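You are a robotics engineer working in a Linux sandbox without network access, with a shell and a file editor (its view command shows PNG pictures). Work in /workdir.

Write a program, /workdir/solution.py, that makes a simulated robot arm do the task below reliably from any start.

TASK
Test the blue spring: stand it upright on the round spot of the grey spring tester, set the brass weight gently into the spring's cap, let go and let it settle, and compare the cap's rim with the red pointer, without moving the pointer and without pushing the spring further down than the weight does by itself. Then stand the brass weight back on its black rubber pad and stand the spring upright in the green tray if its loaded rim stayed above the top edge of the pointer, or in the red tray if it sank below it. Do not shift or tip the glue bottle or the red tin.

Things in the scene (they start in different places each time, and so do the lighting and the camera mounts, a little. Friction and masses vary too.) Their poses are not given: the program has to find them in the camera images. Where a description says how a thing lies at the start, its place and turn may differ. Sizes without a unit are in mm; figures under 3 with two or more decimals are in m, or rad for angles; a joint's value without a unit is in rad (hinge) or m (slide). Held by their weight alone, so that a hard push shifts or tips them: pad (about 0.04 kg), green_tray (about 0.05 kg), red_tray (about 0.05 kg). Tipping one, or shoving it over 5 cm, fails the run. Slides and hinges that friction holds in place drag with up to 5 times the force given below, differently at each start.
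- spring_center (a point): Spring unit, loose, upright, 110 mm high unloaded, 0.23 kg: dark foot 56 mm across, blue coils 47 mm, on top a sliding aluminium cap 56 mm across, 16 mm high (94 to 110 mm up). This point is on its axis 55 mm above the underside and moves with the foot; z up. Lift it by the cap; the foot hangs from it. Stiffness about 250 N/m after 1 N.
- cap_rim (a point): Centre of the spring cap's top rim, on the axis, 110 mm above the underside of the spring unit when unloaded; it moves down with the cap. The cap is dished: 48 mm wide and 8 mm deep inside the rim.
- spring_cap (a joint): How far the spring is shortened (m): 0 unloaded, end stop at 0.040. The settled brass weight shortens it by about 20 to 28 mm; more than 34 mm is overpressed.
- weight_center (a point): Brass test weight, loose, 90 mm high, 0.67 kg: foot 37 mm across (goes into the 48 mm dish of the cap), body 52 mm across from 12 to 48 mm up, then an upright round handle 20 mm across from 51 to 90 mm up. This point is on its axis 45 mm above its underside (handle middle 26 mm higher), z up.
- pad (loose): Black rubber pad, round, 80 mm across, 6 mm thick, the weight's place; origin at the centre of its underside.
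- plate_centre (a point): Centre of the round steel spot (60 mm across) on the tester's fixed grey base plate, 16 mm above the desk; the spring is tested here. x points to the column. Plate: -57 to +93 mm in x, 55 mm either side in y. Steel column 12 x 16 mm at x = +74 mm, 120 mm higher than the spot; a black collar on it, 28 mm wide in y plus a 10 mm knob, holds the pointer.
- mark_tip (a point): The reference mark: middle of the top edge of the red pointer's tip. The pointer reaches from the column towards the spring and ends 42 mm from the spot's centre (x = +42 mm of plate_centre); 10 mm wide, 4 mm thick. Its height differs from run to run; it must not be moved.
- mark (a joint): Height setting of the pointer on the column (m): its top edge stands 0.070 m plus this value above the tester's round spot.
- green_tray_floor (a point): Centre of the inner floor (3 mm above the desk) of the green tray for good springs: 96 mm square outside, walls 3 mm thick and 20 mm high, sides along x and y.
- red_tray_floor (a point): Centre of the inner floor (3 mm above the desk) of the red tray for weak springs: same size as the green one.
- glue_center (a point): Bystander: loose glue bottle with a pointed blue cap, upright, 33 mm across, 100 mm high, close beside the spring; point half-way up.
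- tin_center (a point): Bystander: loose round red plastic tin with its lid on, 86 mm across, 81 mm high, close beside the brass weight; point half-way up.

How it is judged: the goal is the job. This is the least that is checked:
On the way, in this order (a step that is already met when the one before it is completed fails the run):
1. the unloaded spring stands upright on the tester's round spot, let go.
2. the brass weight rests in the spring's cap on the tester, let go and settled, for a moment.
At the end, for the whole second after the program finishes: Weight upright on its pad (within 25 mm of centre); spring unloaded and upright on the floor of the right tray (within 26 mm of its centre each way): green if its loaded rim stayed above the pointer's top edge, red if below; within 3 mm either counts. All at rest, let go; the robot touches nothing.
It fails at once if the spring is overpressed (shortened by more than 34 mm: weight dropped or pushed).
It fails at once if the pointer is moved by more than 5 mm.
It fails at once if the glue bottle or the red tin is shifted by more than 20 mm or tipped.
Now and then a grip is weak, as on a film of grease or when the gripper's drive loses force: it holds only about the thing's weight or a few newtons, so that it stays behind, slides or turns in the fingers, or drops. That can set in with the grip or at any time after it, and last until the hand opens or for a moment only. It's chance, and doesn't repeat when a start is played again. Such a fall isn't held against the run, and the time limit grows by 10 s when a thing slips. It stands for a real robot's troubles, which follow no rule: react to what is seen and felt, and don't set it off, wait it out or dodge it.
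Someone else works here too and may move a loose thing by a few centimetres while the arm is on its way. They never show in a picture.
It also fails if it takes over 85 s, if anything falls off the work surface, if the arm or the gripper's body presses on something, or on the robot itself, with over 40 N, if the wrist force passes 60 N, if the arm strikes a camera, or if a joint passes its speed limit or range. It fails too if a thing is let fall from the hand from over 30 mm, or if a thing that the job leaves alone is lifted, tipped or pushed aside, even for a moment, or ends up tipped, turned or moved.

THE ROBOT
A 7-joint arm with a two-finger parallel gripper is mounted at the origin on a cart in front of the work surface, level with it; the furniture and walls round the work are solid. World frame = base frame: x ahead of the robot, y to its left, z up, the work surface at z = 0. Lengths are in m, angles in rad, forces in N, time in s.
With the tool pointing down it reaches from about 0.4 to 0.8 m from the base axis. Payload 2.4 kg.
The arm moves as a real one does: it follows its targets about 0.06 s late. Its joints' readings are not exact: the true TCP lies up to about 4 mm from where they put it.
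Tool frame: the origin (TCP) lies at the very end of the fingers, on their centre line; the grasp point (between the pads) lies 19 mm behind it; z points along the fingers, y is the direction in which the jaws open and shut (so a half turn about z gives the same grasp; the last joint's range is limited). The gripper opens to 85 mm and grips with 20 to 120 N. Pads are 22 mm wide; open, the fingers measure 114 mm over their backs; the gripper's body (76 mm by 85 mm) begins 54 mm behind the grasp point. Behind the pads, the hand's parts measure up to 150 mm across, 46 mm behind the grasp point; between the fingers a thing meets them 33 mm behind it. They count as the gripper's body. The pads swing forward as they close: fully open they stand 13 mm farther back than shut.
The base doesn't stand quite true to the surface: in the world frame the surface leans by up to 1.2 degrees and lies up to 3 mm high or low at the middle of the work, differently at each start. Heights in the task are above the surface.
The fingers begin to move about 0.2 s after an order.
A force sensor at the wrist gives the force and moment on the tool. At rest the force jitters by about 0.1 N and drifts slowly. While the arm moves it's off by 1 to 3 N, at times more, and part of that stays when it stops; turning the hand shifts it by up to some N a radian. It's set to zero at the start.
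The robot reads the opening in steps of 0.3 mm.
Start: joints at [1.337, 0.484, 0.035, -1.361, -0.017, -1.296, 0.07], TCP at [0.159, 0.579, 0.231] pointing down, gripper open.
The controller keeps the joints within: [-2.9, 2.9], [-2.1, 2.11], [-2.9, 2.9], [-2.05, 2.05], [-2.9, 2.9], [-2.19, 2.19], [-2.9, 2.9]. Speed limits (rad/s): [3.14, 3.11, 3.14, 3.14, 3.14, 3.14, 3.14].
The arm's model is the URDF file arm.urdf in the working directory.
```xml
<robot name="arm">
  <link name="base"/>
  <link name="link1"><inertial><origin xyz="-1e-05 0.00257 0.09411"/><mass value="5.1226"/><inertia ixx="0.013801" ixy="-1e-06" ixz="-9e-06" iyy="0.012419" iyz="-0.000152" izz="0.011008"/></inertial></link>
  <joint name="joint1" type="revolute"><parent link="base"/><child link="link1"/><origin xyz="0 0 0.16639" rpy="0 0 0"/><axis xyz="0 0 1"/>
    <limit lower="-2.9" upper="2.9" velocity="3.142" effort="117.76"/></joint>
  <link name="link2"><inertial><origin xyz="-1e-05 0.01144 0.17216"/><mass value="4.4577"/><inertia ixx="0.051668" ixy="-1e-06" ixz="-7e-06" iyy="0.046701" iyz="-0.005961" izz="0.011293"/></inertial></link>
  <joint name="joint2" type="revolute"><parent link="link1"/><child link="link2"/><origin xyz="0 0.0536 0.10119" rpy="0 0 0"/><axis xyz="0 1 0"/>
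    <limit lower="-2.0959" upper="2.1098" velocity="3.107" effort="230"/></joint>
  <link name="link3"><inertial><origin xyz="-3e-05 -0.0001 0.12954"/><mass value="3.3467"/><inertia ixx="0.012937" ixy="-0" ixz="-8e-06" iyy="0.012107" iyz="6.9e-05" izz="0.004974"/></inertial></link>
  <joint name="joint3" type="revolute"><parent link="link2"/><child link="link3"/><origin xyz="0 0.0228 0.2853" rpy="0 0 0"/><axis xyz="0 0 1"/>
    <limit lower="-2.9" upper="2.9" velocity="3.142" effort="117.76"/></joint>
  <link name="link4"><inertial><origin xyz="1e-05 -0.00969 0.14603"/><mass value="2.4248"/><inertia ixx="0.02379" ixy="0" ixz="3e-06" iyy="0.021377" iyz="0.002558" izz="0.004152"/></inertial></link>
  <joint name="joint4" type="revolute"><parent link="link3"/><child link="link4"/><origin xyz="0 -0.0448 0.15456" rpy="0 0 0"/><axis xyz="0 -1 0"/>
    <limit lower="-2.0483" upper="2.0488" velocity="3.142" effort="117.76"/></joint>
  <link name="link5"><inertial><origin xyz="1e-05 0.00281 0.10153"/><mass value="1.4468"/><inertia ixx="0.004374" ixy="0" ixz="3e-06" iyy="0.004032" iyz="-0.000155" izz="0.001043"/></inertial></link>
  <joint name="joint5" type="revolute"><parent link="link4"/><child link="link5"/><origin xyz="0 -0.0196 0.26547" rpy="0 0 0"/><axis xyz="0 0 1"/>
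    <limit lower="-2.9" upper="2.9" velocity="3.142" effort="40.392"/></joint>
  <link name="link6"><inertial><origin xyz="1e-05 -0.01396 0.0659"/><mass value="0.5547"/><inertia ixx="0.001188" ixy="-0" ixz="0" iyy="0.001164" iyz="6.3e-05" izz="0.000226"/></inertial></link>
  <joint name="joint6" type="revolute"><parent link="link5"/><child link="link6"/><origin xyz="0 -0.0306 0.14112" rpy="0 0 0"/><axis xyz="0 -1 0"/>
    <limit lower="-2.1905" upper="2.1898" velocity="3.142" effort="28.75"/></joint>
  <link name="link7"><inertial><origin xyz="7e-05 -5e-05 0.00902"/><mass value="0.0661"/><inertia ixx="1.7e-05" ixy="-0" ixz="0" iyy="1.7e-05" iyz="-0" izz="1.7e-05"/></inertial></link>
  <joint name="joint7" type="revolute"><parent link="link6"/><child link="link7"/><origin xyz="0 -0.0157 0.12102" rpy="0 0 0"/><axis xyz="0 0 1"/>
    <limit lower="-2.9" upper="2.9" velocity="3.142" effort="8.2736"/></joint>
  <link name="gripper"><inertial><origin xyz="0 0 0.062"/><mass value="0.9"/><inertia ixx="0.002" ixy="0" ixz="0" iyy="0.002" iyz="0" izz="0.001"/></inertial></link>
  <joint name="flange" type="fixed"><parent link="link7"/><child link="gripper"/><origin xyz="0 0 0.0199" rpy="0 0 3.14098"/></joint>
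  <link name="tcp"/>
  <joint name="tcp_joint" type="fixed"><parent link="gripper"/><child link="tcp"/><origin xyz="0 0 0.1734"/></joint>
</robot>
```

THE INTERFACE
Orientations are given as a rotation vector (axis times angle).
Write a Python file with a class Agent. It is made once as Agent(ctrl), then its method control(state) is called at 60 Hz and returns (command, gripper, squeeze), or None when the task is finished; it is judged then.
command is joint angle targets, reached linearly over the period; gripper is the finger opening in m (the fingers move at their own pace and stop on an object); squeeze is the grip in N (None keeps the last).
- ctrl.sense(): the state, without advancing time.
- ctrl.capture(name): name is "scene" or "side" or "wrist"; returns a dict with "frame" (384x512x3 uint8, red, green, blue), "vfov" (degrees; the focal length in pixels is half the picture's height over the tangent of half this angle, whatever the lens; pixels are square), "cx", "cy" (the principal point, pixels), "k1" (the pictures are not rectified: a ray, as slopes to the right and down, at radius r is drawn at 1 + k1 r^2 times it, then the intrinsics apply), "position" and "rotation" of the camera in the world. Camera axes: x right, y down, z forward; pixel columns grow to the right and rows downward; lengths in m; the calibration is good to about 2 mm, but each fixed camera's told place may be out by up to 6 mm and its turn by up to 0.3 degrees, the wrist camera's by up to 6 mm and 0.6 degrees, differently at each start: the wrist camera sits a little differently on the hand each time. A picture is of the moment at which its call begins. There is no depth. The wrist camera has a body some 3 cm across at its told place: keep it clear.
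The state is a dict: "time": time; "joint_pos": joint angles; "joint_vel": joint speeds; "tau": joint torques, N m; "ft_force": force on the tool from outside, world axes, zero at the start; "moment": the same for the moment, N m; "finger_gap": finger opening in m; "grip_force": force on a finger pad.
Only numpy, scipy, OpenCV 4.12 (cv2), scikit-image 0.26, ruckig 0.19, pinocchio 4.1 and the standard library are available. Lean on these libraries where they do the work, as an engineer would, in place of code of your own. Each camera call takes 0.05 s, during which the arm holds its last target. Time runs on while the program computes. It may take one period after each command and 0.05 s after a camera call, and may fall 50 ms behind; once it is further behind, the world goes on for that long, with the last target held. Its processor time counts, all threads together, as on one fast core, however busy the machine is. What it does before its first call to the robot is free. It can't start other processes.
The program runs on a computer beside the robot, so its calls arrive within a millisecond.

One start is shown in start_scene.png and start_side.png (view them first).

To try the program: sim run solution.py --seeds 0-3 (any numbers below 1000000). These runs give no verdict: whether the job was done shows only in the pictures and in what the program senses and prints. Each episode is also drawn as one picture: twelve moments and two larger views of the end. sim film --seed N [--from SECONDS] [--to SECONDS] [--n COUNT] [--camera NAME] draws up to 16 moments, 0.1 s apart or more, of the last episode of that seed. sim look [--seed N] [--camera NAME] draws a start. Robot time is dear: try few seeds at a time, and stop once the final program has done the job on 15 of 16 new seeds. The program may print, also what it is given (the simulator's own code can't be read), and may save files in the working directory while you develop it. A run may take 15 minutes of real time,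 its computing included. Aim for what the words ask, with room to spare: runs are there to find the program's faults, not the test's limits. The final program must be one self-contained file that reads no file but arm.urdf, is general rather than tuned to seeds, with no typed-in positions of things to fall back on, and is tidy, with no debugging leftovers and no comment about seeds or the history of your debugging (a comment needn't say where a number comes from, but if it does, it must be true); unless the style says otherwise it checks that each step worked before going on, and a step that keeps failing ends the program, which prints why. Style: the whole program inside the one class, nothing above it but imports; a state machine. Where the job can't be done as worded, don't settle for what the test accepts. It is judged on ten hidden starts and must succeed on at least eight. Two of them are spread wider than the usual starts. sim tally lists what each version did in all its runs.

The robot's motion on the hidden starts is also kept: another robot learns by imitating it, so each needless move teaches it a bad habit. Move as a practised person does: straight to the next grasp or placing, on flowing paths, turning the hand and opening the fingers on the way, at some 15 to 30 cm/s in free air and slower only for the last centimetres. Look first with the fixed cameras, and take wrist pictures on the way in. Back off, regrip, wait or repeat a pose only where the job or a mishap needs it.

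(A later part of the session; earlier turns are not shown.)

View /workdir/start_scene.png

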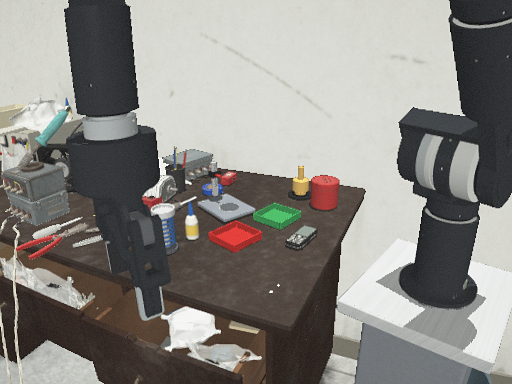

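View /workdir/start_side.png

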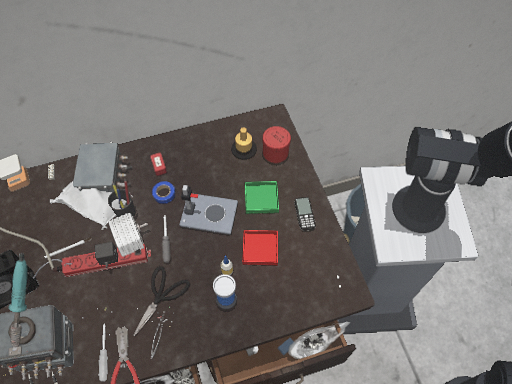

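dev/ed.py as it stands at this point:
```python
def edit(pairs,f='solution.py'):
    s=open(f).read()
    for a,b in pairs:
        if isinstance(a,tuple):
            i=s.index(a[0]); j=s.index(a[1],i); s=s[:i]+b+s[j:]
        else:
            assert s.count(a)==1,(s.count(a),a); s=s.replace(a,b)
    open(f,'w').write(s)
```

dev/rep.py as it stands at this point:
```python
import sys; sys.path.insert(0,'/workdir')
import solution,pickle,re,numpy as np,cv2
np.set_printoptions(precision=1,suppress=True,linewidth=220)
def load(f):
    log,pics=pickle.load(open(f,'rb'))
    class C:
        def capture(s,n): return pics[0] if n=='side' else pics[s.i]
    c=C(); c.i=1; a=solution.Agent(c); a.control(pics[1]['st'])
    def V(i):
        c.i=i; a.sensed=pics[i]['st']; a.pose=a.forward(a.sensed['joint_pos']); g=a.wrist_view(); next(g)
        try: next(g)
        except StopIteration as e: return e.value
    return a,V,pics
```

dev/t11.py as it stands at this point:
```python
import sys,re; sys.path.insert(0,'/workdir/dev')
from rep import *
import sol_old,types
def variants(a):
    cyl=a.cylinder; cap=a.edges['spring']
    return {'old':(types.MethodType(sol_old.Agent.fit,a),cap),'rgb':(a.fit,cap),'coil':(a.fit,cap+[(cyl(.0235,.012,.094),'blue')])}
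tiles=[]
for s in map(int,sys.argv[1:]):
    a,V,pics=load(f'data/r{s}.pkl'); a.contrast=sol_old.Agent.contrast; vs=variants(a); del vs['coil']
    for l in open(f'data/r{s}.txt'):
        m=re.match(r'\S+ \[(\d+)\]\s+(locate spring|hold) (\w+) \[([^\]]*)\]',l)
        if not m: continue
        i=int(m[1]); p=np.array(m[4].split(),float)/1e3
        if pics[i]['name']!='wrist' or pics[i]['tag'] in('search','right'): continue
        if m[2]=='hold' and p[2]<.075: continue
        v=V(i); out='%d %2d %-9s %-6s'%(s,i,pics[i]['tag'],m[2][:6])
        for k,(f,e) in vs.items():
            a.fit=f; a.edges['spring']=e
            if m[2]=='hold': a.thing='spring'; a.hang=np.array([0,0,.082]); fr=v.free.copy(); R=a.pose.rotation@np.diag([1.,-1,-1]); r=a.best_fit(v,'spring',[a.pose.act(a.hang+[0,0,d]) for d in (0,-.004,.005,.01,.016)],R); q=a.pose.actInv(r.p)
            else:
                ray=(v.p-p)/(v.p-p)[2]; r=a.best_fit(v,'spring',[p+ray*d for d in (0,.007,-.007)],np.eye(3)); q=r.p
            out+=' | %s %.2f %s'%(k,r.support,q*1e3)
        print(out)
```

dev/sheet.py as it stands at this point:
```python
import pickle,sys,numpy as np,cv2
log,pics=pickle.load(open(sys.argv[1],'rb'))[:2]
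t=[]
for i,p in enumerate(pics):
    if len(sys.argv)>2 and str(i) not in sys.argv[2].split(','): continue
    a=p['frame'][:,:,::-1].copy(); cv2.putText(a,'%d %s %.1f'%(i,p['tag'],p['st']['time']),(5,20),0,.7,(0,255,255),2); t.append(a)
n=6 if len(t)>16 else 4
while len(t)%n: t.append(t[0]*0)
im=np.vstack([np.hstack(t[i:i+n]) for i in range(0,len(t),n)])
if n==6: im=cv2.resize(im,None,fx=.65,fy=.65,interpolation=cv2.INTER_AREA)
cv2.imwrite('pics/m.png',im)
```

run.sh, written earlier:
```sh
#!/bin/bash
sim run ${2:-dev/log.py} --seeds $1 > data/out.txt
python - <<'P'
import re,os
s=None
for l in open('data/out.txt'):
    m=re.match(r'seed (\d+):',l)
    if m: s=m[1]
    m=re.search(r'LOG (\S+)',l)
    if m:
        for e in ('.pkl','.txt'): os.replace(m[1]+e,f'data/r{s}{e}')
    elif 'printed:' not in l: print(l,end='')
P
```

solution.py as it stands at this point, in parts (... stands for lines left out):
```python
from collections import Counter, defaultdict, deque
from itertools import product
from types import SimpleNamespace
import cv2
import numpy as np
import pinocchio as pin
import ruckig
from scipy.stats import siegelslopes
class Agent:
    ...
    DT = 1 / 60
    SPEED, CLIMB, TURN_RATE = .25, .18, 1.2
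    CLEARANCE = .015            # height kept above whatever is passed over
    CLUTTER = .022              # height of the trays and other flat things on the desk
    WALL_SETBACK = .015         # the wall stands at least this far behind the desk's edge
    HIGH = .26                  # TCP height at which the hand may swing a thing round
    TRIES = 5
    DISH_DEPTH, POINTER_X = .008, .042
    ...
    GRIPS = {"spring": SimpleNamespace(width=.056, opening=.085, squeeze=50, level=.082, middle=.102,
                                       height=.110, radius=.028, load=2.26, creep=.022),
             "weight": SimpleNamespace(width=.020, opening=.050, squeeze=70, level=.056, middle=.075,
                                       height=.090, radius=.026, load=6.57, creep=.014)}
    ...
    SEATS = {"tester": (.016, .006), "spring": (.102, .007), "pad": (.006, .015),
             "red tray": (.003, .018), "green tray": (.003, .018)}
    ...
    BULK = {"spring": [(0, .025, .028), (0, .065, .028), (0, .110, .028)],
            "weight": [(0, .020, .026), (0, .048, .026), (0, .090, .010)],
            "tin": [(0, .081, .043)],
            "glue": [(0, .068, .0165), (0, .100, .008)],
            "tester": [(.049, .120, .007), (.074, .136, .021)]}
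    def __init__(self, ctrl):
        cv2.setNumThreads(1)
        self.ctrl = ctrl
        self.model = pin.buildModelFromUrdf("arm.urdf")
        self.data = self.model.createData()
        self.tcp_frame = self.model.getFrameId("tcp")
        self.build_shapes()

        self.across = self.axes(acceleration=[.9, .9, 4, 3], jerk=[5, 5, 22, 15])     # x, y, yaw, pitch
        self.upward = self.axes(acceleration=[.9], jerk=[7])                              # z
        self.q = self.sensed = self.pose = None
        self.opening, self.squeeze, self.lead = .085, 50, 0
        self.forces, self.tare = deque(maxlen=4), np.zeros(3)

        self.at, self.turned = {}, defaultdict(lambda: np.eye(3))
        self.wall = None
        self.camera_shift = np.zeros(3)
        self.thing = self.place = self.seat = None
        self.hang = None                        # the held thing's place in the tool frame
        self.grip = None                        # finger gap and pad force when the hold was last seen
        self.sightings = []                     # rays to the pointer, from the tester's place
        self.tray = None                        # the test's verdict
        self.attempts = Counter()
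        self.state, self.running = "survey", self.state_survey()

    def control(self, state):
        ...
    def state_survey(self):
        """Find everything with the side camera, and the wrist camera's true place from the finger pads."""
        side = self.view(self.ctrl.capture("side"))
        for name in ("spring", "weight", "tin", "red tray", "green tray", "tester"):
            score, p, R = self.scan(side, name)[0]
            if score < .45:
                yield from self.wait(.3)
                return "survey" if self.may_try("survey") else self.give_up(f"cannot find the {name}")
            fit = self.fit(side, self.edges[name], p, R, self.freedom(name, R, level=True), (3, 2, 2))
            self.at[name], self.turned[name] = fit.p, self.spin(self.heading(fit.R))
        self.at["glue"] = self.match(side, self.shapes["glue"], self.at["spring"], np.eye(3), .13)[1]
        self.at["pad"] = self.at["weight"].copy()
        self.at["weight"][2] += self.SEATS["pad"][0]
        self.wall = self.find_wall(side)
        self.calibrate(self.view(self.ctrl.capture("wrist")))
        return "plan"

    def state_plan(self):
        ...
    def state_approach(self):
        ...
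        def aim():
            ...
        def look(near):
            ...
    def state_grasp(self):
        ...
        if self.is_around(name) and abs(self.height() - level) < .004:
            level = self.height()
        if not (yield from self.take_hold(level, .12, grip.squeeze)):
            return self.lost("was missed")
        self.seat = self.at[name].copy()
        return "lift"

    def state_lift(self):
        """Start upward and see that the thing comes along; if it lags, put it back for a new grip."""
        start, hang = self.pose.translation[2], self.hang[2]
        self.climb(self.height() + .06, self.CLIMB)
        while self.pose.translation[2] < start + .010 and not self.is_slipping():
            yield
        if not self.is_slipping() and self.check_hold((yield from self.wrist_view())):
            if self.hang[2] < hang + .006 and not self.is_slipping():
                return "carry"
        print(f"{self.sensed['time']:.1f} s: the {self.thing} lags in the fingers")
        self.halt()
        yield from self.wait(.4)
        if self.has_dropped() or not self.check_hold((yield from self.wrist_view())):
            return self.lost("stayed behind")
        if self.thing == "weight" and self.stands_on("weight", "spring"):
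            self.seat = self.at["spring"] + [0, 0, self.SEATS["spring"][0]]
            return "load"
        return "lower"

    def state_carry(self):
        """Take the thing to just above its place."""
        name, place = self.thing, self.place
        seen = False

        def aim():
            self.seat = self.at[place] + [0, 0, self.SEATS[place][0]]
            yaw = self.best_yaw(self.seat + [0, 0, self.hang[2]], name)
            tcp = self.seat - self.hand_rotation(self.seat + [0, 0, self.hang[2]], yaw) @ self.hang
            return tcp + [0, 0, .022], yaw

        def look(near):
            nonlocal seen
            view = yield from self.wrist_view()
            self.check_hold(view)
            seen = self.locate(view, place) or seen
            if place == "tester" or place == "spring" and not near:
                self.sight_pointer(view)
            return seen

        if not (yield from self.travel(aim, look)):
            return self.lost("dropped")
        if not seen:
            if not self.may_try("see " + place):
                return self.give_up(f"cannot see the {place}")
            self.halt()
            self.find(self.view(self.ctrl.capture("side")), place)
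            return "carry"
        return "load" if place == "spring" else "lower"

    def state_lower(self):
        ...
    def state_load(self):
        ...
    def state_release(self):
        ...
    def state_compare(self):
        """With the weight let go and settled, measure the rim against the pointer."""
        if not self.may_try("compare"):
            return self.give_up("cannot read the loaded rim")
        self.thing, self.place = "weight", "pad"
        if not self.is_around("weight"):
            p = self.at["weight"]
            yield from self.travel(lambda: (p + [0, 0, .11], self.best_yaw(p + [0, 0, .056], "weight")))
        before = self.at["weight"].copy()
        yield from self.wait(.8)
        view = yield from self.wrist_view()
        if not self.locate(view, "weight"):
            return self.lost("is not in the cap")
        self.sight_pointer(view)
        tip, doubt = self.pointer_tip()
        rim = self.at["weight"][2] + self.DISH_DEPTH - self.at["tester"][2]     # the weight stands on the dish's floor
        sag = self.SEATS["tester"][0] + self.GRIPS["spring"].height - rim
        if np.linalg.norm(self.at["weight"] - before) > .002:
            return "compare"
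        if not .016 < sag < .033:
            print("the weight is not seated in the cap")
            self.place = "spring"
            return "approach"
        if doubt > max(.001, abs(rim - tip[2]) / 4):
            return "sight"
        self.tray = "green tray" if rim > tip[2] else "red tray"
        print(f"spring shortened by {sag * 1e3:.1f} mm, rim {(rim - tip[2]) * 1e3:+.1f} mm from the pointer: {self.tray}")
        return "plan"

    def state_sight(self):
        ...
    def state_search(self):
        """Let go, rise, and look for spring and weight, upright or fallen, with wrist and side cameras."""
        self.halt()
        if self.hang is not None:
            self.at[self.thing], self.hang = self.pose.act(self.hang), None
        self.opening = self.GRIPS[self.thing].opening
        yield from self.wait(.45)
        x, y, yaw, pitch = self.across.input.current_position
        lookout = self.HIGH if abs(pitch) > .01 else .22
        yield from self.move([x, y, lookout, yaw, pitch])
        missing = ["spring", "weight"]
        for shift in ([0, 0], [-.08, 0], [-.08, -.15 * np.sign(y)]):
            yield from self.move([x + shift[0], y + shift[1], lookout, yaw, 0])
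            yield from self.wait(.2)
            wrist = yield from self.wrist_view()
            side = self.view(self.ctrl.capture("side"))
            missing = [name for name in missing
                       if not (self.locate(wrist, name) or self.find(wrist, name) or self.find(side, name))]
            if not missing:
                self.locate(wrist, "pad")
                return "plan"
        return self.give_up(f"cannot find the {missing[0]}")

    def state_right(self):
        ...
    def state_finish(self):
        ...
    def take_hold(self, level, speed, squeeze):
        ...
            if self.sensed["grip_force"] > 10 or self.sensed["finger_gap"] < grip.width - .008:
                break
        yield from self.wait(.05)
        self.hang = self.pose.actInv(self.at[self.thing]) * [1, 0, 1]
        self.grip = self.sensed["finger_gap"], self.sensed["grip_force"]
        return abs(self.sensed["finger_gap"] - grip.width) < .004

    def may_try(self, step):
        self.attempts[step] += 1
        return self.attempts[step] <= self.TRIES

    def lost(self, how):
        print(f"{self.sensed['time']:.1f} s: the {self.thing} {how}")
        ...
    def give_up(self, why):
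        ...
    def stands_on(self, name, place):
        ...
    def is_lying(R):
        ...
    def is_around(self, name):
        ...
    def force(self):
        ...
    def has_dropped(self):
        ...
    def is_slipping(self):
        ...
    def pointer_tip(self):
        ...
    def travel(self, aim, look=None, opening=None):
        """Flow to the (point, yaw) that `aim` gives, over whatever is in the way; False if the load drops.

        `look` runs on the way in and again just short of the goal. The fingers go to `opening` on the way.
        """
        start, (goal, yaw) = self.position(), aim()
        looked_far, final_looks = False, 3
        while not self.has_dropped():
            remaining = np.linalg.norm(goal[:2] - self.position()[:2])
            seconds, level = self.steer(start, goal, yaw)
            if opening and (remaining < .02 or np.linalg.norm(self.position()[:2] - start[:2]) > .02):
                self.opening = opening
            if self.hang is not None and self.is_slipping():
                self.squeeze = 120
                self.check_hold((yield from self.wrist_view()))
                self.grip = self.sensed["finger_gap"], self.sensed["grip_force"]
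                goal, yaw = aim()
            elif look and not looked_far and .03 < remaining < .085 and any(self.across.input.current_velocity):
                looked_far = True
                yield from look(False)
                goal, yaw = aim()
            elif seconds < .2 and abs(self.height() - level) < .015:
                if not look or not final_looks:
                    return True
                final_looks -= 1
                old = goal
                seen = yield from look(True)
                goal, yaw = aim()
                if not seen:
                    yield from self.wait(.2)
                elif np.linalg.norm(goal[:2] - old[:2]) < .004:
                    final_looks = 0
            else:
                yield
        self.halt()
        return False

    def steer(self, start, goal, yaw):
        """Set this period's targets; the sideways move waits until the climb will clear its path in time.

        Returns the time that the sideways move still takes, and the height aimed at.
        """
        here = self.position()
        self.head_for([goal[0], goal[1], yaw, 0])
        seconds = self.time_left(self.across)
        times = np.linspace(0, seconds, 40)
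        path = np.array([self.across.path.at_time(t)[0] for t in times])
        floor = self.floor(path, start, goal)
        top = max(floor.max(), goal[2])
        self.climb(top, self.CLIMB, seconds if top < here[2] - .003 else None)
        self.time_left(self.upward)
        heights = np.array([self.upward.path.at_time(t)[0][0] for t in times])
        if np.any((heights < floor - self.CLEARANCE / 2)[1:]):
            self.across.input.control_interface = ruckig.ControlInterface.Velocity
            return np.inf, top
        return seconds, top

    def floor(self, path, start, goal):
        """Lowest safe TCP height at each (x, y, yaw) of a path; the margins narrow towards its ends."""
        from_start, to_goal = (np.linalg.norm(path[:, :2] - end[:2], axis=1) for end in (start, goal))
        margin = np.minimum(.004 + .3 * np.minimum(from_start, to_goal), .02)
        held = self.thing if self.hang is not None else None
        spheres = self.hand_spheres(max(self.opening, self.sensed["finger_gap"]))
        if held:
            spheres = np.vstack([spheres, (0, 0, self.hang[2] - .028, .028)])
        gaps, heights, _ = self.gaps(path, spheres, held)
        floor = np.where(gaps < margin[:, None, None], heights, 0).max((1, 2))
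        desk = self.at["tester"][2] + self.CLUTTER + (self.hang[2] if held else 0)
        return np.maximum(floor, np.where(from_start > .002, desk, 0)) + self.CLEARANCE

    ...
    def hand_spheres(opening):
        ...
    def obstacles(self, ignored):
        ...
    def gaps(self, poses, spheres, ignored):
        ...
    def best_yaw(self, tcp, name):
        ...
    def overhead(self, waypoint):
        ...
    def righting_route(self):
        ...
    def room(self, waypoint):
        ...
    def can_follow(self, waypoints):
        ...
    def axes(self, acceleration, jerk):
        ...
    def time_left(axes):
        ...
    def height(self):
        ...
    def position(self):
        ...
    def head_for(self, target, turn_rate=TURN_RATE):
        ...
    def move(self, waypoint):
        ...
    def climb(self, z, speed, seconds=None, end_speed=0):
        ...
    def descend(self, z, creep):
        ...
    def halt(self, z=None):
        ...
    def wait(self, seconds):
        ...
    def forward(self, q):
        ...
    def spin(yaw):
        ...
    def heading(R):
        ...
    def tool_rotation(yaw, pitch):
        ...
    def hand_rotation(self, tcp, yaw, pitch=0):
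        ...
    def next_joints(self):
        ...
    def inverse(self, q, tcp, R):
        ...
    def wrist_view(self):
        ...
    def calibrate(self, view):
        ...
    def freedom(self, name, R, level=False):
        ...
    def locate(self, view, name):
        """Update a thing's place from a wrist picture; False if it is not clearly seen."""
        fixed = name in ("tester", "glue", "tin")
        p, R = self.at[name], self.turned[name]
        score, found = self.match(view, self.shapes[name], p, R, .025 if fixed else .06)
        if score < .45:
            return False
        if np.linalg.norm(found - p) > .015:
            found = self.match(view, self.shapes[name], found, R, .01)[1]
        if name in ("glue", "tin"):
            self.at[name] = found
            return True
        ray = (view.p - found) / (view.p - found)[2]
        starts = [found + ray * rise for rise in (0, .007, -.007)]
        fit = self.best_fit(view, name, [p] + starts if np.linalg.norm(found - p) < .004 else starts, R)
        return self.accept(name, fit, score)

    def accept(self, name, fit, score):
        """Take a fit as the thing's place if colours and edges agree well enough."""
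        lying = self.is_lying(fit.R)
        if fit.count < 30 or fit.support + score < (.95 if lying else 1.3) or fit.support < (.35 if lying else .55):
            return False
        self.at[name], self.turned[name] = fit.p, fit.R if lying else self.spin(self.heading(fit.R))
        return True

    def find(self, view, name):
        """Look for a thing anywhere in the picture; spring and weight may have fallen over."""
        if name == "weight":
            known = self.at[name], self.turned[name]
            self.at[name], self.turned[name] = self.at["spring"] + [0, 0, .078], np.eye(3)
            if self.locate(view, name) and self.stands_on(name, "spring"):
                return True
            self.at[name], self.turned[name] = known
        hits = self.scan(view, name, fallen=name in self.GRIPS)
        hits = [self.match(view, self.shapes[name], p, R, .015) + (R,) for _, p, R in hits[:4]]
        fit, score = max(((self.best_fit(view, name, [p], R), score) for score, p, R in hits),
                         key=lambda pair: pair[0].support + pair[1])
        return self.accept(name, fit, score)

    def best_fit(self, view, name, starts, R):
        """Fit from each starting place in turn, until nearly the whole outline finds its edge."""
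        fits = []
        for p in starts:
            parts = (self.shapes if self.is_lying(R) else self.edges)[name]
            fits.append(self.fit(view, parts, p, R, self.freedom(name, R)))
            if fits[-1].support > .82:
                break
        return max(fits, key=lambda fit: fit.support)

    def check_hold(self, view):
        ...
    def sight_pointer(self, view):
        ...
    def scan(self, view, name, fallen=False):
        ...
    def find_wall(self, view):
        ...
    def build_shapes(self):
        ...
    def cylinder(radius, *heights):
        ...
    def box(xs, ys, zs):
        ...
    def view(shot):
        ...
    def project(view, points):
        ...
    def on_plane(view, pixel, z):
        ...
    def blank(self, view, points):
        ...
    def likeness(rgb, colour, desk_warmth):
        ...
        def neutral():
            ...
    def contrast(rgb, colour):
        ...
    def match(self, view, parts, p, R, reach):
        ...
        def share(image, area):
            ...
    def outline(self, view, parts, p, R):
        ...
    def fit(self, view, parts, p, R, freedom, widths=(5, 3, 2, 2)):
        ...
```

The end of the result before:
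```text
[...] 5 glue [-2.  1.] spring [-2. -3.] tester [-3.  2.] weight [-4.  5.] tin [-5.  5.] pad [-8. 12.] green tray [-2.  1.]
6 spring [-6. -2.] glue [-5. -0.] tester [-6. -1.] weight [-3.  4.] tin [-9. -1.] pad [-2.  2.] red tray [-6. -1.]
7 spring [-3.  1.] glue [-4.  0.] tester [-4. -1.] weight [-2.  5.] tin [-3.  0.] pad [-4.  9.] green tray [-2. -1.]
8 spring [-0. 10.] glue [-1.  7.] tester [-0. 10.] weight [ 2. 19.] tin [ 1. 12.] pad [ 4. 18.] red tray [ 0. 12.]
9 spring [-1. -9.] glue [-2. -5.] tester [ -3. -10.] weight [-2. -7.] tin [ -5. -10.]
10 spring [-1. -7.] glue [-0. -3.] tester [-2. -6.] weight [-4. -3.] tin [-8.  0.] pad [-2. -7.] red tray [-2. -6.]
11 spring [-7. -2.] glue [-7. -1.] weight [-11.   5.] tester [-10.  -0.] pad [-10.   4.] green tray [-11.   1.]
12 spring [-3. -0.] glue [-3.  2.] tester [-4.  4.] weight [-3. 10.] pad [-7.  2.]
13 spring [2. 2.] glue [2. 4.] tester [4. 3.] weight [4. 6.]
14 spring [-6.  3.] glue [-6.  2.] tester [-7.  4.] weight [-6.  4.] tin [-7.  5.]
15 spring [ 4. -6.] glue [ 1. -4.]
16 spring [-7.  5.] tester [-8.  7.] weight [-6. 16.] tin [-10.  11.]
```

```bash
cd /workdir && python - <<'E'
import sys; sys.path.insert(0,'dev')
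from ed import edit
edit([
("""        self.wall = None
""","""        self.surveyed = set()                   # things seen by the side camera only
        self.wall = None
"""),
("""        self.wall = self.find_wall(side)
""","""        self.surveyed, self.wall = set(self.at), self.find_wall(side)
"""),
(("    def state_lift(self):","    def state_carry(self):"),'''    def state_lift(self):
        """Start upward and see that the thing comes along; if it lags, put it back for a new grip."""
        start, hang = self.pose.translation[2], self.hang[2]
        self.climb(self.height() + .06, self.CLIMB)
        while self.pose.translation[2] < start + .010 and not self.is_slipping():
            yield
        if not self.is_slipping():
            self.check_hold((yield from self.wrist_view()))
        lags = self.hang[2] > hang + .007 and self.attempts[self.thing, self.place] < 3
        if not (lags or self.is_slipping()):
            return "carry"
        print(f"{self.sensed['time']:.1f} s: the {self.thing} lags in the fingers")
        self.halt()
        yield from self.wait(.4)
        yield from self.recheck_hold()
        if self.has_dropped():
            return self.lost("stayed behind")
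        if self.thing == "weight" and self.stands_on("weight", "spring"):
            self.seat = self.at["spring"] + [0, 0, self.SEATS["spring"][0]]
            return "load"
        return "lower"

'''),
("""                self.squeeze = 120
                self.check_hold((yield from self.wrist_view()))
                self.grip = self.sensed["finger_gap"], self.sensed["grip_force"]
""","""                self.squeeze = 120
                yield from self.recheck_hold()
"""),
("""    def may_try(self, step):""",'''    def recheck_hold(self):
        """After a slip, see where the thing hangs now; if that is unclear, take it to be at the fingertips."""
        grip = self.GRIPS[self.thing]
        if not self.check_hold((yield from self.wrist_view())):
            self.hang[2] = grip.height - .010
        self.grip = self.sensed["finger_gap"], self.sensed["grip_force"]

    def may_try(self, step):'''),
("""        rim = self.at["weight"][2] + self.DISH_DEPTH - self.at["tester"][2]     # the weight stands on the dish's floor
        sag = self.SEATS["tester"][0] + self.GRIPS["spring"].height - rim
""","""        pointer = tip[2] - self.SEATS["tester"][0]
        rim = self.at["weight"][2] + self.DISH_DEPTH - self.at["spring"][2]     # the weight stands on the dish's floor
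        sag = self.GRIPS["spring"].height - rim
"""),
("abs(rim - tip[2]) / 4","abs(rim - pointer) / 4"),("if rim > tip[2] else","if rim > pointer else"),("{(rim - tip[2]) * 1e3","{(rim - pointer) * 1e3"),
("""        if self.hang is not None:
            self.at[self.thing], self.hang = self.pose.act(self.hang), None
        self.opening = self.GRIPS[self.thing].opening
""","""        self.hang, self.opening = None, self.GRIPS[self.thing].opening
"""),
("""            side = self.view(self.ctrl.capture("side"))
            missing = [name""","""            if self.finds_loaded(wrist):
                return "plan"
            side = self.view(self.ctrl.capture("side"))
            missing = [name"""),
(('''    def find(self, view, name):''','''        hits = self.scan(view, name, fallen'''),'''    def note(self, name, p):
        """Record a place. The fixed tester shows the side camera's error, which the surveyed things share."""
        if name == "tester" and name in self.surveyed:
            error, (normal, distance) = p - self.at[name], self.wall
            self.at.update({other: self.at[other] + error for other in self.surveyed})
            self.wall = normal, distance + normal @ error[:2]
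        self.surveyed.discard(name)
        self.at[name] = p

    def finds_loaded(self, view):
        """Whether the weight is seen in the cap, where it hides the spring."""
        known = self.at["weight"], self.turned["weight"]
        self.at["weight"], self.turned["weight"] = self.at["spring"] + [0, 0, .078], np.eye(3)
        if self.locate(view, "weight") and self.stands_on("weight", "spring"):
            return True
        self.at["weight"], self.turned["weight"] = known
        return False

    def find(self, view, name):
        """Look for a thing anywhere in the picture; spring and weight may have fallen over."""
'''),
("""            self.at[name] = found
            return True
        ray = (view.p - found) / (view.p - found)[2]
        starts = [found + ray * rise for rise in (0, .007, -.007)]
        fit = self.best_fit(view, name, [p] + starts if np.linalg.norm(found - p) < .004 else starts, R)
""","""            self.note(name, found)
            return True
        # The spring's height on the tester is measured once, from close by.
        level = name == "spring" and self.stands_on(name, "tester") and not self.is_around(name)
        level = level and np.linalg.norm(found - p) < .008
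        ray = (view.p - found) / (view.p - found)[2]
        starts = [found + ray * rise for rise in ((0,) if level else (0, .007, -.007))]
        fit = self.best_fit(view, name, [p] + starts if np.linalg.norm(found - p) < .004 else starts, R, level)
"""),
("""        self.at[name], self.turned[name] = fit.p, fit.R if lying else self.spin(self.heading(fit.R))
        return True""","""        self.note(name, fit.p)
        self.turned[name] = fit.R if lying else self.spin(self.heading(fit.R))
        return True"""),
("def best_fit(self, view, name, starts, R):","def best_fit(self, view, name, starts, R, level=False):"),
("fits.append(self.fit(view, parts, p, R, self.freedom(name, R)))","fits.append(self.fit(view, parts, p, R, self.freedom(name, R, level)))"),
(("        floor = self.floor(path, start, goal)\n","    def floor("),'''        under_way = np.linalg.norm(self.across.input.current_velocity[:2]) > .02
        for share in (1, .4) if under_way else (1,):        # a late change of aim may use up some of the margin
            floor = self.floor(path, start, goal, share)
            top = max(floor.max(), goal[2])
            self.climb(top, self.CLIMB, seconds if top < here[2] - .003 else None)
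            self.time_left(self.upward)
            heights = np.array([self.upward.path.at_time(t)[0][0] for t in times])
            if np.all((heights > floor - self.CLEARANCE / 2)[1:]):
                return seconds, top
        self.across.input.control_interface = ruckig.ControlInterface.Velocity
        return np.inf, top

'''),
("def floor(self, path, start, goal):","def floor(self, path, start, goal, share):"),
("margin = np.minimum(.004 + .3","margin = share * np.minimum(.004 + .3"),
])
E
dev/run.sh 1; sed -n '/^2[1-9]\./,$p' data/r1.txt; dev/run.sh 11-12; grep -E "spring True|sight|lower" data/r11.txt data/r12.txt
```

```text
seed 1: ran (27.43 s, 0.15 s of it while the program computed)
  peaks (forces smoothed over 0.04 s; joint_speed as a share of its limit): {'wrist_N': 8.78, 'joint_speed': 0.42}
    spring shortened by 24.5 mm, rim +6.7 mm from the pointer: green tray
seed 1 drawn, picture: /workdir/pics/film_46_1.png
1 run
21.20 [19]   locate spring False [558.7 -89.1  12.3] d [0. 0. 0.] m0.44 
21.20 [19]   locate glue True [ 618.6 -274.5   -1.6] d [ 3.4  4.6 -0. ] m0.73 
21.57 [20]   locate spring True [558.4 -89.   12.3] d [-0.2  0.2 -0. ] m0.81 f0.83/200
21.63 [20] grasp spring green tray [561.8 -86.5 146.9] yaw 37 F [-1.1 -1.   0.4]
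22.50 [20] lift spring green tray [558.6 -89.   94.1] yaw 37 F [-0.3  0.1  0.6]
22.80 [21]   hold True [ 1.1  0.2 81. ] f0.26/50
22.80 [21] carry spring green tray [556.1 -88.7 107.5] yaw 37 F [-0.4  0.3 -3.2]
23.42 [22]   hold True [-2.5 -1.4 88.6] f0.28/55
23.42 [22]   locate green tray False [ 402.  -161.9   -1.6] d [0. 0. 0.] m0.03 
23.75 [23]   hold True [-2.4 -1.2 88.4] f0.27/57
23.75 [23]   locate green tray True [ 403.2 -160.4    0.8] d [1.3 1.5 2.4] m0.75 f1.00/82
23.85 [23] lower spring green tray [ 407.1 -159.7  125.8] yaw 36 F [-1.1 -0.7 -2.3]
25.13 [23] release spring green tray [ 406.5 -160.3   82.9] yaw 36 F [-0.1  0.4  0.9]
25.52 [24]   locate spring True [ 406.2 -159.6    2.4] d [3.  0.8 7.8] m0.79 f0.56/134
25.52 [24] finish spring green tray [ 406.4 -160.2   83.1] yaw 36 F [-0.  0. -0.]
26.13 [24] None spring green tray [ 407.1 -160.4  133.5] yaw 36 F [0.6 0.  0.6]
seed 11: ran (25.29 s, 0.17 s of it while the program computed)
  peaks (forces smoothed over 0.04 s; joint_speed as a share of its limit): {'wrist_N': 8.93, 'joint_speed': 0.42}
    spring shortened by 24.4 mm, rim +8.3 mm from the pointer: green tray
seed 12: ran (24.72 s, 0.21 s of it while the program computed)
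  peaks (forces smoothed over 0.04 s; joint_speed as a share of its limit): {'wrist_N': 8.71, 'joint_speed': 0.21}
    spring shortened by 23.6 mm, rim +4.6 mm from the pointer: green tray
seed 11 drawn, picture: /workdir/pics/film_48_11.png
seed 12 drawn, picture: /workdir/pics/film_48_12.png
2 run
data/r11.txt:1.93 [2]   locate spring True [429.2 236.4  -3.2] d [-7.3 -1.8 -3.2] m0.84 f0.73/130
data/r11.txt:2.26 [3]   locate spring True [429.3 237.6  -2.9] d [0.1 1.2 0.3] m0.92 f0.82/198
data/r11.txt:4.92 [5]   sight False [ 40.9  -9.6 100. ] 30.00 m0.74 f0.67/124
data/r11.txt:5.26 [6]   sight True [41.5 -8.9 90.1] 14.65 m0.63 f0.92/110
data/r11.txt:5.39 [6] lower spring tester [562.  -88.8 126.1] yaw 20 F [-0.4  0.  -1.8]
data/r11.txt:6.99 [7]   locate spring True [560.2 -88.4  12. ] d [-0.6  0.6  1.4] m0.88 f0.93/224
data/r11.txt:6.99 [7]   sight True [43.6 -7.5 99.2] 4.89 m0.63 f0.94/72
data/r11.txt:10.56 [11]   locate spring True [562.  -85.1  12. ] d [1.9 3.3 0. ] m0.82 f0.61/147
data/r11.txt:10.56 [11]   sight True [41.7 -8.4 93.2] 1.48 m0.63 f0.85/62
data/r11.txt:10.94 [12]   locate spring True [561.2 -87.2  12. ] d [-0.8 -2.1  0. ] m0.70 f0.67/93
data/r11.txt:14.46 [14]   sight True [41.5 -8.4 93.4] 1.35 m0.78 f0.95/63
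data/r11.txt:16.68 [17] lower weight pad [ 533.4 -303.6  102.5] yaw 53 F [-0.2 -1.4 -7.3]
data/r11.txt:19.07 [19]   locate spring True [561.6 -86.   12. ] d [0.4 1.2 0. ] m0.84 f0.56/134
data/r11.txt:19.48 [20]   locate spring True [560.3 -88.   12. ] d [-1.3 -2.   0. ] m0.85 f0.72/172
data/r11.txt:21.76 [23] lower spring green tray [450.2 -24.2 121. ] yaw 14 F [-0.8  0.3 -2.4]
data/r11.txt:23.38 [24]   locate spring True [448.2 -23.2  -1.8] d [0.4 0.2 1.7] m0.86 f0.85/205
data/r12.txt:2.49 [2]   locate spring True [612.2 235.1  -2.2] d [-3.  -0.3 -2.2] m0.82 f0.99/212
data/r12.txt:2.83 [3]   locate spring True [612.3 235.   -2.7] d [ 0.  -0.  -0.5] m0.86 f1.00/239
data/r12.txt:5.34 [5]   sight True [41.5 -6.8 96.7] 7.20 m0.72 f0.95/111
data/r12.txt:5.78 [6]   sight True [41.3 -6.5 97.3] 1.31 m0.79 f0.88/90
data/r12.txt:5.78 [6] lower spring tester [536.8 -81.  138.6] yaw 20 F [-0.5 -0.7 -2.4]
data/r12.txt:7.21 [7]   locate spring True [535.  -81.7  15.2] d [-0.2 -0.2  0.9] m0.84 f0.98/235
data/r12.txt:7.21 [7]   sight True [41.2 -6.4 97.5] 1.24 m0.92 f0.97/59
data/r12.txt:10.38 [11]   locate spring True [535.1 -80.3  15.2] d [0.1 1.4 0. ] m0.88 f0.91/218
data/r12.txt:10.38 [11]   sight True [41.3 -6.3 97.8] 0.74 m0.83 f0.98/65
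data/r12.txt:14.26 [14]   sight True [41.2 -6.3 97.8] 0.77 m0.90 f0.97/61
data/r12.txt:16.38 [17] lower weight pad [ 572.8 -239.4  119.9] yaw 18 F [ 1.2 -0.2 -6.1]
data/r12.txt:18.71 [19]   locate spring True [535.  -80.2  15.2] d [-0.   0.1 -0. ] m0.84 f0.98/182
data/r12.txt:19.07 [20]   locate spring True [535.1 -81.4  15.2] d [ 0.  -1.2 -0. ] m0.82 f0.94/225
data/r12.txt:21.31 [23] lower spring green tray [ 404.8 -146.   123.8] yaw 17 F [-1.7 -0.2 -2.3]
data/r12.txt:22.81 [24]   locate spring True [ 405.1 -147.7    1.7] d [ 0.9 -0.2  1.7] m0.78 f0.97/234
```

```bash
cd /workdir && cat > dev/t11.py <<'E'
import sys,re; sys.path.insert(0,'/workdir/dev')
from rep import *
def variants(a):
    cyl=a.cylinder; cap=a.edges['spring']; coil=[(cyl(.0235,.013,.094),'blue')]; inner=[(cyl(.0243,.110),'metal')]
    return {'rgb':cap,'coil':cap+coil,'inner':cap+inner}
for s in map(int,sys.argv[1:]):
    a,V,pics=load(f'data/r{s}.pkl'); vs=variants(a)
    for l in open(f'data/r{s}.txt'):
        m=re.match(r'\S+ \[(\d+)\]\s+(locate spring|hold) (\w+) \[([^\]]*)\]',l)
        if not m: continue
        i=int(m[1]); p=np.array(m[4].split(),float)/1e3
        if pics[i]['name']!='wrist' or pics[i]['tag'] in('search','right'): continue
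        if m[2]=='hold' and p[2]<.075: continue
        v=V(i); out='%d %2d %-9s %-6s'%(s,i,pics[i]['tag'],m[2][:6])
        if m[2]!='hold' and pics[i]['tag']=='carry': a.thing='weight'; a.hang=np.array([0,0,.057]); a.check_hold(v)
        for k,e in vs.items():
            a.edges['spring']=e
            if m[2]=='hold': R=a.pose.rotation@np.diag([1.,-1,-1]); rs=[a.best_fit(v,'spring',[a.pose.act(np.array([0,0,.082+d]))],R) for d in (0,-.004,.005,.01,.016)]; out+=' | '+' '.join('%.2f:%.0f'%(r.support,a.pose.actInv(r.p)[2]*1e3) for r in rs)
            else:
                ray=(v.p-p)/(v.p-p)[2]; r=a.best_fit(v,'spring',[p+ray*d for d in (0,.007,-.007)],np.eye(3)); q=r.p
                out+=' | %s %.2f %s'%(k,r.support,q*1e3)
        print(out)
E
python dev/t11.py 1 11 12 0
```

```bash
cd /workdir && python dev/sheet.py data/r11.pkl 5,6,7,11,12,14,19,20
```

View /workdir/pics/m.png

```text
1  2 approach  locate | rgb 0.97 [ 624.4 -198.2   -4.4] | coil 0.71 [ 624.3 -198.1   -4.1] | inner 0.87 [ 624.4 -198.3   -4.7]
1  3 approach  locate | rgb 0.99 [ 624.4 -198.7   -4.6] | coil 0.69 [ 624.3 -198.7   -4.6] | inner 0.79 [ 624.3 -198.9   -5. ]
1  4 lift      hold   | 0.97:82 0.97:82 0.75:90 0.61:91 0.60:91 | 0.57:82 0.58:82 0.50:91 0.44:90 0.44:91 | 0.71:82 0.37:76 0.41:82 0.35:94 0.45:91
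1  5 carry     hold   | 0.92:82 0.94:82 0.78:90 0.62:90 0.63:91 | 0.55:82 0.56:82 0.51:91 0.48:90 0.49:90 | 0.73:82 0.39:76 0.47:89 0.36:94 0.44:91
1  6 carry     hold   | 0.84:82 0.83:82 0.72:89 0.63:91 0.63:91 | 0.54:82 0.54:82 0.54:91 0.43:91 0.41:92 | 0.73:82 0.41:75 0.43:81 0.36:93 0.45:91
1  7 release   locate | rgb 0.88 [558.6 -89.   12.3] | coil 0.64 [558.5 -89.   12.3] | inner 0.81 [558.6 -88.9  12.3]
1 11 carry     locate | rgb 0.84 [559.8 -88.5  13.3] | coil 0.62 [559.2 -89.1  12.5] | inner 0.69 [559.1 -89.8  10.8]
1 12 carry     locate | rgb 0.80 [559.  -89.1  13.7] | coil 0.51 [559.6 -88.5  17. ] | inner 0.69 [558.7 -89.   12.7]
1 19 approach  locate | rgb 0.83 [558.9 -89.1  12. ] | coil 0.67 [553.6 -93.8   5.1] | inner 0.73 [560.1 -87.8  14.6]
1 20 approach  locate | rgb 0.86 [558.6 -88.9  12.5] | coil 0.59 [558.5 -88.9  12.5] | inner 0.81 [558.7 -88.9  12.5]
1 21 lift      hold   | 0.77:81 0.77:81 0.76:88 0.47:91 0.64:90 | 0.48:82 0.48:82 0.54:89 0.32:93 0.40:90 | 0.71:82 0.38:76 0.48:88 0.37:93 0.46:90
1 22 carry     hold   | 0.78:81 0.55:80 0.77:89 0.68:90 0.68:90 | 0.47:82 0.35:81 0.55:89 0.51:90 0.51:90 | 0.71:82 0.44:76 0.50:88 0.40:93 0.49:90
1 23 carry     hold   | 0.69:81 0.70:81 0.76:88 0.61:90 0.65:90 | 0.43:82 0.43:82 0.56:89 0.33:94 0.38:90 | 0.68:82 0.35:76 0.49:88 0.36:93 0.43:90
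1 24 release   locate | rgb 0.75 [ 406.2 -159.6    2.4] | coil 0.53 [ 406.1 -159.7    2.3] | inner 0.74 [ 406.4 -159.6    2.4]
11  2 approach  locate | rgb 0.75 [429.1 238.6  -0.2] | coil 0.67 [429.2 233.1  -7.2] | inner 0.57 [429.  237.2  -1.9]
11  3 approach  locate | rgb 0.84 [429.2 237.5  -3.2] | coil 0.57 [428.9 237.1  -3.8] | inner 0.63 [428.2 236.5  -5.2]
11  4 lift      hold   | 0.93:87 0.33:80 0.94:87 0.47:84 0.67:95 | 0.61:87 0.22:83 0.61:87 0.28:85 0.41:95 | 0.92:87 0.51:79 0.92:87 0.33:90 0.45:95
11  5 carry     hold   | 0.88:87 0.35:79 0.89:87 0.39:87 0.52:98 | 0.63:87 0.22:82 0.63:87 0.22:89 0.35:99 | 0.76:87 0.42:80 0.77:87 0.33:89 0.36:95
11  6 carry     hold   | 0.90:87 0.32:77 0.91:87 0.38:87 0.54:98 | 0.59:87 0.20:82 0.59:87 0.20:89 0.35:98 | 0.81:87 0.40:79 0.81:87 0.30:92 0.38:97
11  7 release   locate | rgb 0.93 [560.2 -88.4  12. ] | coil 0.70 [560.  -88.4  11.9] | inner 0.86 [560.  -88.4  11.8]
11 11 carry     locate | rgb 0.64 [564.2 -87.8  19.6] | coil 0.48 [563.  -86.8  16.7] | inner 0.58 [561.2 -87.9  11.4]
11 12 carry     locate | rgb 0.71 [562.5 -87.2  17.7] | coil 0.59 [562.5 -87.4  17.9] | inner 0.70 [561.6 -87.9  14.6]
11 19 approach  locate | rgb 0.60 [564.5 -87.8  17.5] | coil 0.45 [562.4 -87.1  14.2] | inner 0.51 [560.  -87.6   9.9]
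11 20 approach  locate | rgb 0.75 [561.3 -87.7  13.6] | coil 0.62 [560.9 -87.9  12.9] | inner 0.61 [560.4 -88.1  12.2]
11 21 lift      hold   | 0.88:83 0.89:83 0.63:90 0.66:91 0.58:92 | 0.60:83 0.61:83 0.48:90 0.33:93 0.38:95 | 0.81:83 0.39:76 0.35:83 0.37:93 0.40:92
11 22 carry     hold   | 0.90:83 0.90:83 0.62:90 0.63:91 0.60:92 | 0.66:83 0.66:83 0.48:90 0.34:94 0.35:93 | 0.81:83 0.38:76 0.36:83 0.37:93 0.42:92
11 23 carry     hold   | 0.93:83 0.92:83 0.62:90 0.64:91 0.56:93 | 0.63:83 0.64:83 0.48:90 0.35:93 0.38:95 | 0.82:83 0.42:76 0.37:83 0.37:93 0.42:92
11 24 release   locate | rgb 0.85 [448.2 -23.2  -1.8] | coil 0.64 [448.1 -23.3  -1.9] | inner 0.82 [448.  -23.2  -2.1]
12  2 approach  locate | rgb 0.98 [612.2 235.   -2.3] | coil 0.70 [612.2 234.9  -2.5] | inner 0.80 [612.3 234.9  -2.6]
12  3 approach  locate | rgb 1.00 [612.3 235.   -2.7] | coil 0.72 [612.2 235.   -2.9] | inner 0.86 [612.2 235.   -3. ]
12  4 lift      hold   | 0.99:82 0.99:82 0.77:90 0.71:91 0.71:91 | 0.64:82 0.65:82 0.55:90 0.40:96 0.45:92 | 0.82:82 0.44:76 0.54:90 0.38:96 0.47:91
12  5 carry     hold   | 0.97:82 0.97:82 0.79:90 0.69:91 0.70:91 | 0.63:82 0.63:82 0.56:90 0.40:96 0.44:92 | 0.82:82 0.46:76 0.32:87 0.38:96 0.47:91
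12  6 carry     hold   | 0.98:82 0.97:82 0.75:90 0.69:91 0.70:91 | 0.63:82 0.63:82 0.53:90 0.41:96 0.44:91 | 0.82:82 0.45:76 0.36:86 0.38:96 0.47:91
12  7 release   locate | rgb 0.98 [535.  -81.7  15.2] | coil 0.73 [535.  -81.7  15.1] | inner 0.86 [535.  -81.7  15.1]
12 11 carry     locate | rgb 0.95 [536.1 -81.3  17. ] | coil 0.73 [535.7 -80.9  16.4] | inner 0.80 [535.9 -81.1  16.7]
12 12 carry     locate | rgb 0.71 [535.8 -81.4  17.4] | coil 0.65 [533.  -81.2   7.4] | inner 0.62 [535.1 -81.   14.8]
12 19 approach  locate | rgb 0.98 [535.  -80.1  15.1] | coil 0.76 [534.7 -79.8  14.6] | inner 0.83 [534.9 -80.   14.8]
12 20 approach  locate | rgb 0.94 [535.1 -81.4  15.2] | coil 0.71 [535.  -81.4  15.1] | inner 0.83 [535.1 -81.4  15. ]
12 21 lift      hold   | 0.97:82 0.97:82 0.75:90 0.67:92 0.69:91 | 0.65:82 0.65:82 0.58:90 0.39:96 0.45:92 | 0.82:82 0.41:76 0.53:90 0.34:95 0.46:91
12 22 carry     hold   | 0.99:82 0.99:82 0.76:90 0.45:96 0.70:91 | 0.69:82 0.69:82 0.57:90 0.37:96 0.44:92 | 0.83:82 0.43:76 0.51:90 0.35:95 0.46:91
12 23 carry     hold   | 0.96:82 0.96:82 0.76:90 0.48:96 0.71:91 | 0.65:82 0.65:82 0.56:89 0.38:96 0.45:91 | 0.82:82 0.39:76 0.54:90 0.37:95 0.47:91
12 24 release   locate | rgb 0.97 [ 405.1 -147.7    1.7] | coil 0.73 [ 405.1 -147.7    1.6] | inner 0.84 [ 405.1 -147.7    1.5]
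0  2 approach  locate | rgb 0.99 [553.  322.5   1.8] | coil 0.77 [552.9 322.5   1.8] | inner 0.86 [552.9 322.4   1.6]
0  3 approach  locate | rgb 0.99 [552.6 322.9   2.8] | coil 0.72 [552.6 322.9   2.8] | inner 0.86 [552.6 322.8   2.8]
0  4 lift      hold   | 0.96:82 0.96:82 0.42:87 0.49:91 0.41:92 | 0.67:82 0.67:82 0.48:89 0.33:91 0.31:93 | 0.78:82 0.35:76 0.31:81 0.34:91 0.31:92
0  5 carry     hold   | 0.98:82 0.98:82 0.69:89 0.50:91 0.44:92 | 0.68:82 0.68:82 0.47:89 0.37:91 0.32:92 | 0.80:82 0.34:76 0.36:82 0.37:91 0.33:92
0  6 carry     hold   | 0.95:82 0.96:82 0.70:89 0.54:91 0.49:91 | 0.66:82 0.66:82 0.50:89 0.39:91 0.32:92 | 0.80:82 0.34:76 0.35:82 0.38:91 0.37:91
0  7 release   locate | rgb 0.94 [583.3 -68.9  14.8] | coil 0.68 [583.3 -68.9  14.8] | inner 0.82 [583.3 -68.9  14.8]
0 11 carry     locate | rgb 0.97 [583.4 -68.2  17.1] | coil 0.68 [583.3 -68.1  16.9] | inner 0.76 [583.3 -68.1  16.6]
0 12 carry     locate | rgb 0.87 [583.1 -68.2  14.4] | coil 0.65 [582.7 -68.   13.1] | inner 0.66 [583.2 -68.2  14.9]
0 19 approach  locate | rgb 0.92 [583.5 -68.2  16.3] | coil 0.64 [583.4 -68.1  16.2] | inner 0.79 [583.5 -68.2  16. ]
0 20 approach  locate | rgb 0.97 [583.2 -68.5  14.6] | coil 0.71 [583.2 -68.5  14.5] | inner 0.85 [583.3 -68.5  14.6]
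0 21 lift      hold   | 0.97:82 0.98:82 0.96:82 0.54:90 0.53:91 | 0.68:82 0.68:82 0.68:82 0.39:91 0.36:91 | 0.81:82 0.34:75 0.33:87 0.33:91 0.36:90
0 22 carry     hold   | 0.98:82 0.97:82 0.94:82 0.52:90 0.48:91 | 0.69:82 0.69:82 0.68:82 0.37:91 0.33:91 | 0.78:82 0.33:75 0.33:87 0.35:91 0.32:91
0 23 carry     hold   | 0.94:82 0.94:82 0.74:88 0.48:91 0.46:91 | 0.65:82 0.66:82 0.53:88 0.40:89 0.31:91 | 0.79:82 0.36:75 0.37:87 0.32:90 0.32:91
0 24 release   locate | rgb 0.95 [ 432.3 -114.3    1.9] | coil 0.69 [ 432.3 -114.3    2. ] | inner 0.81 [ 432.2 -114.3    1.8]
```

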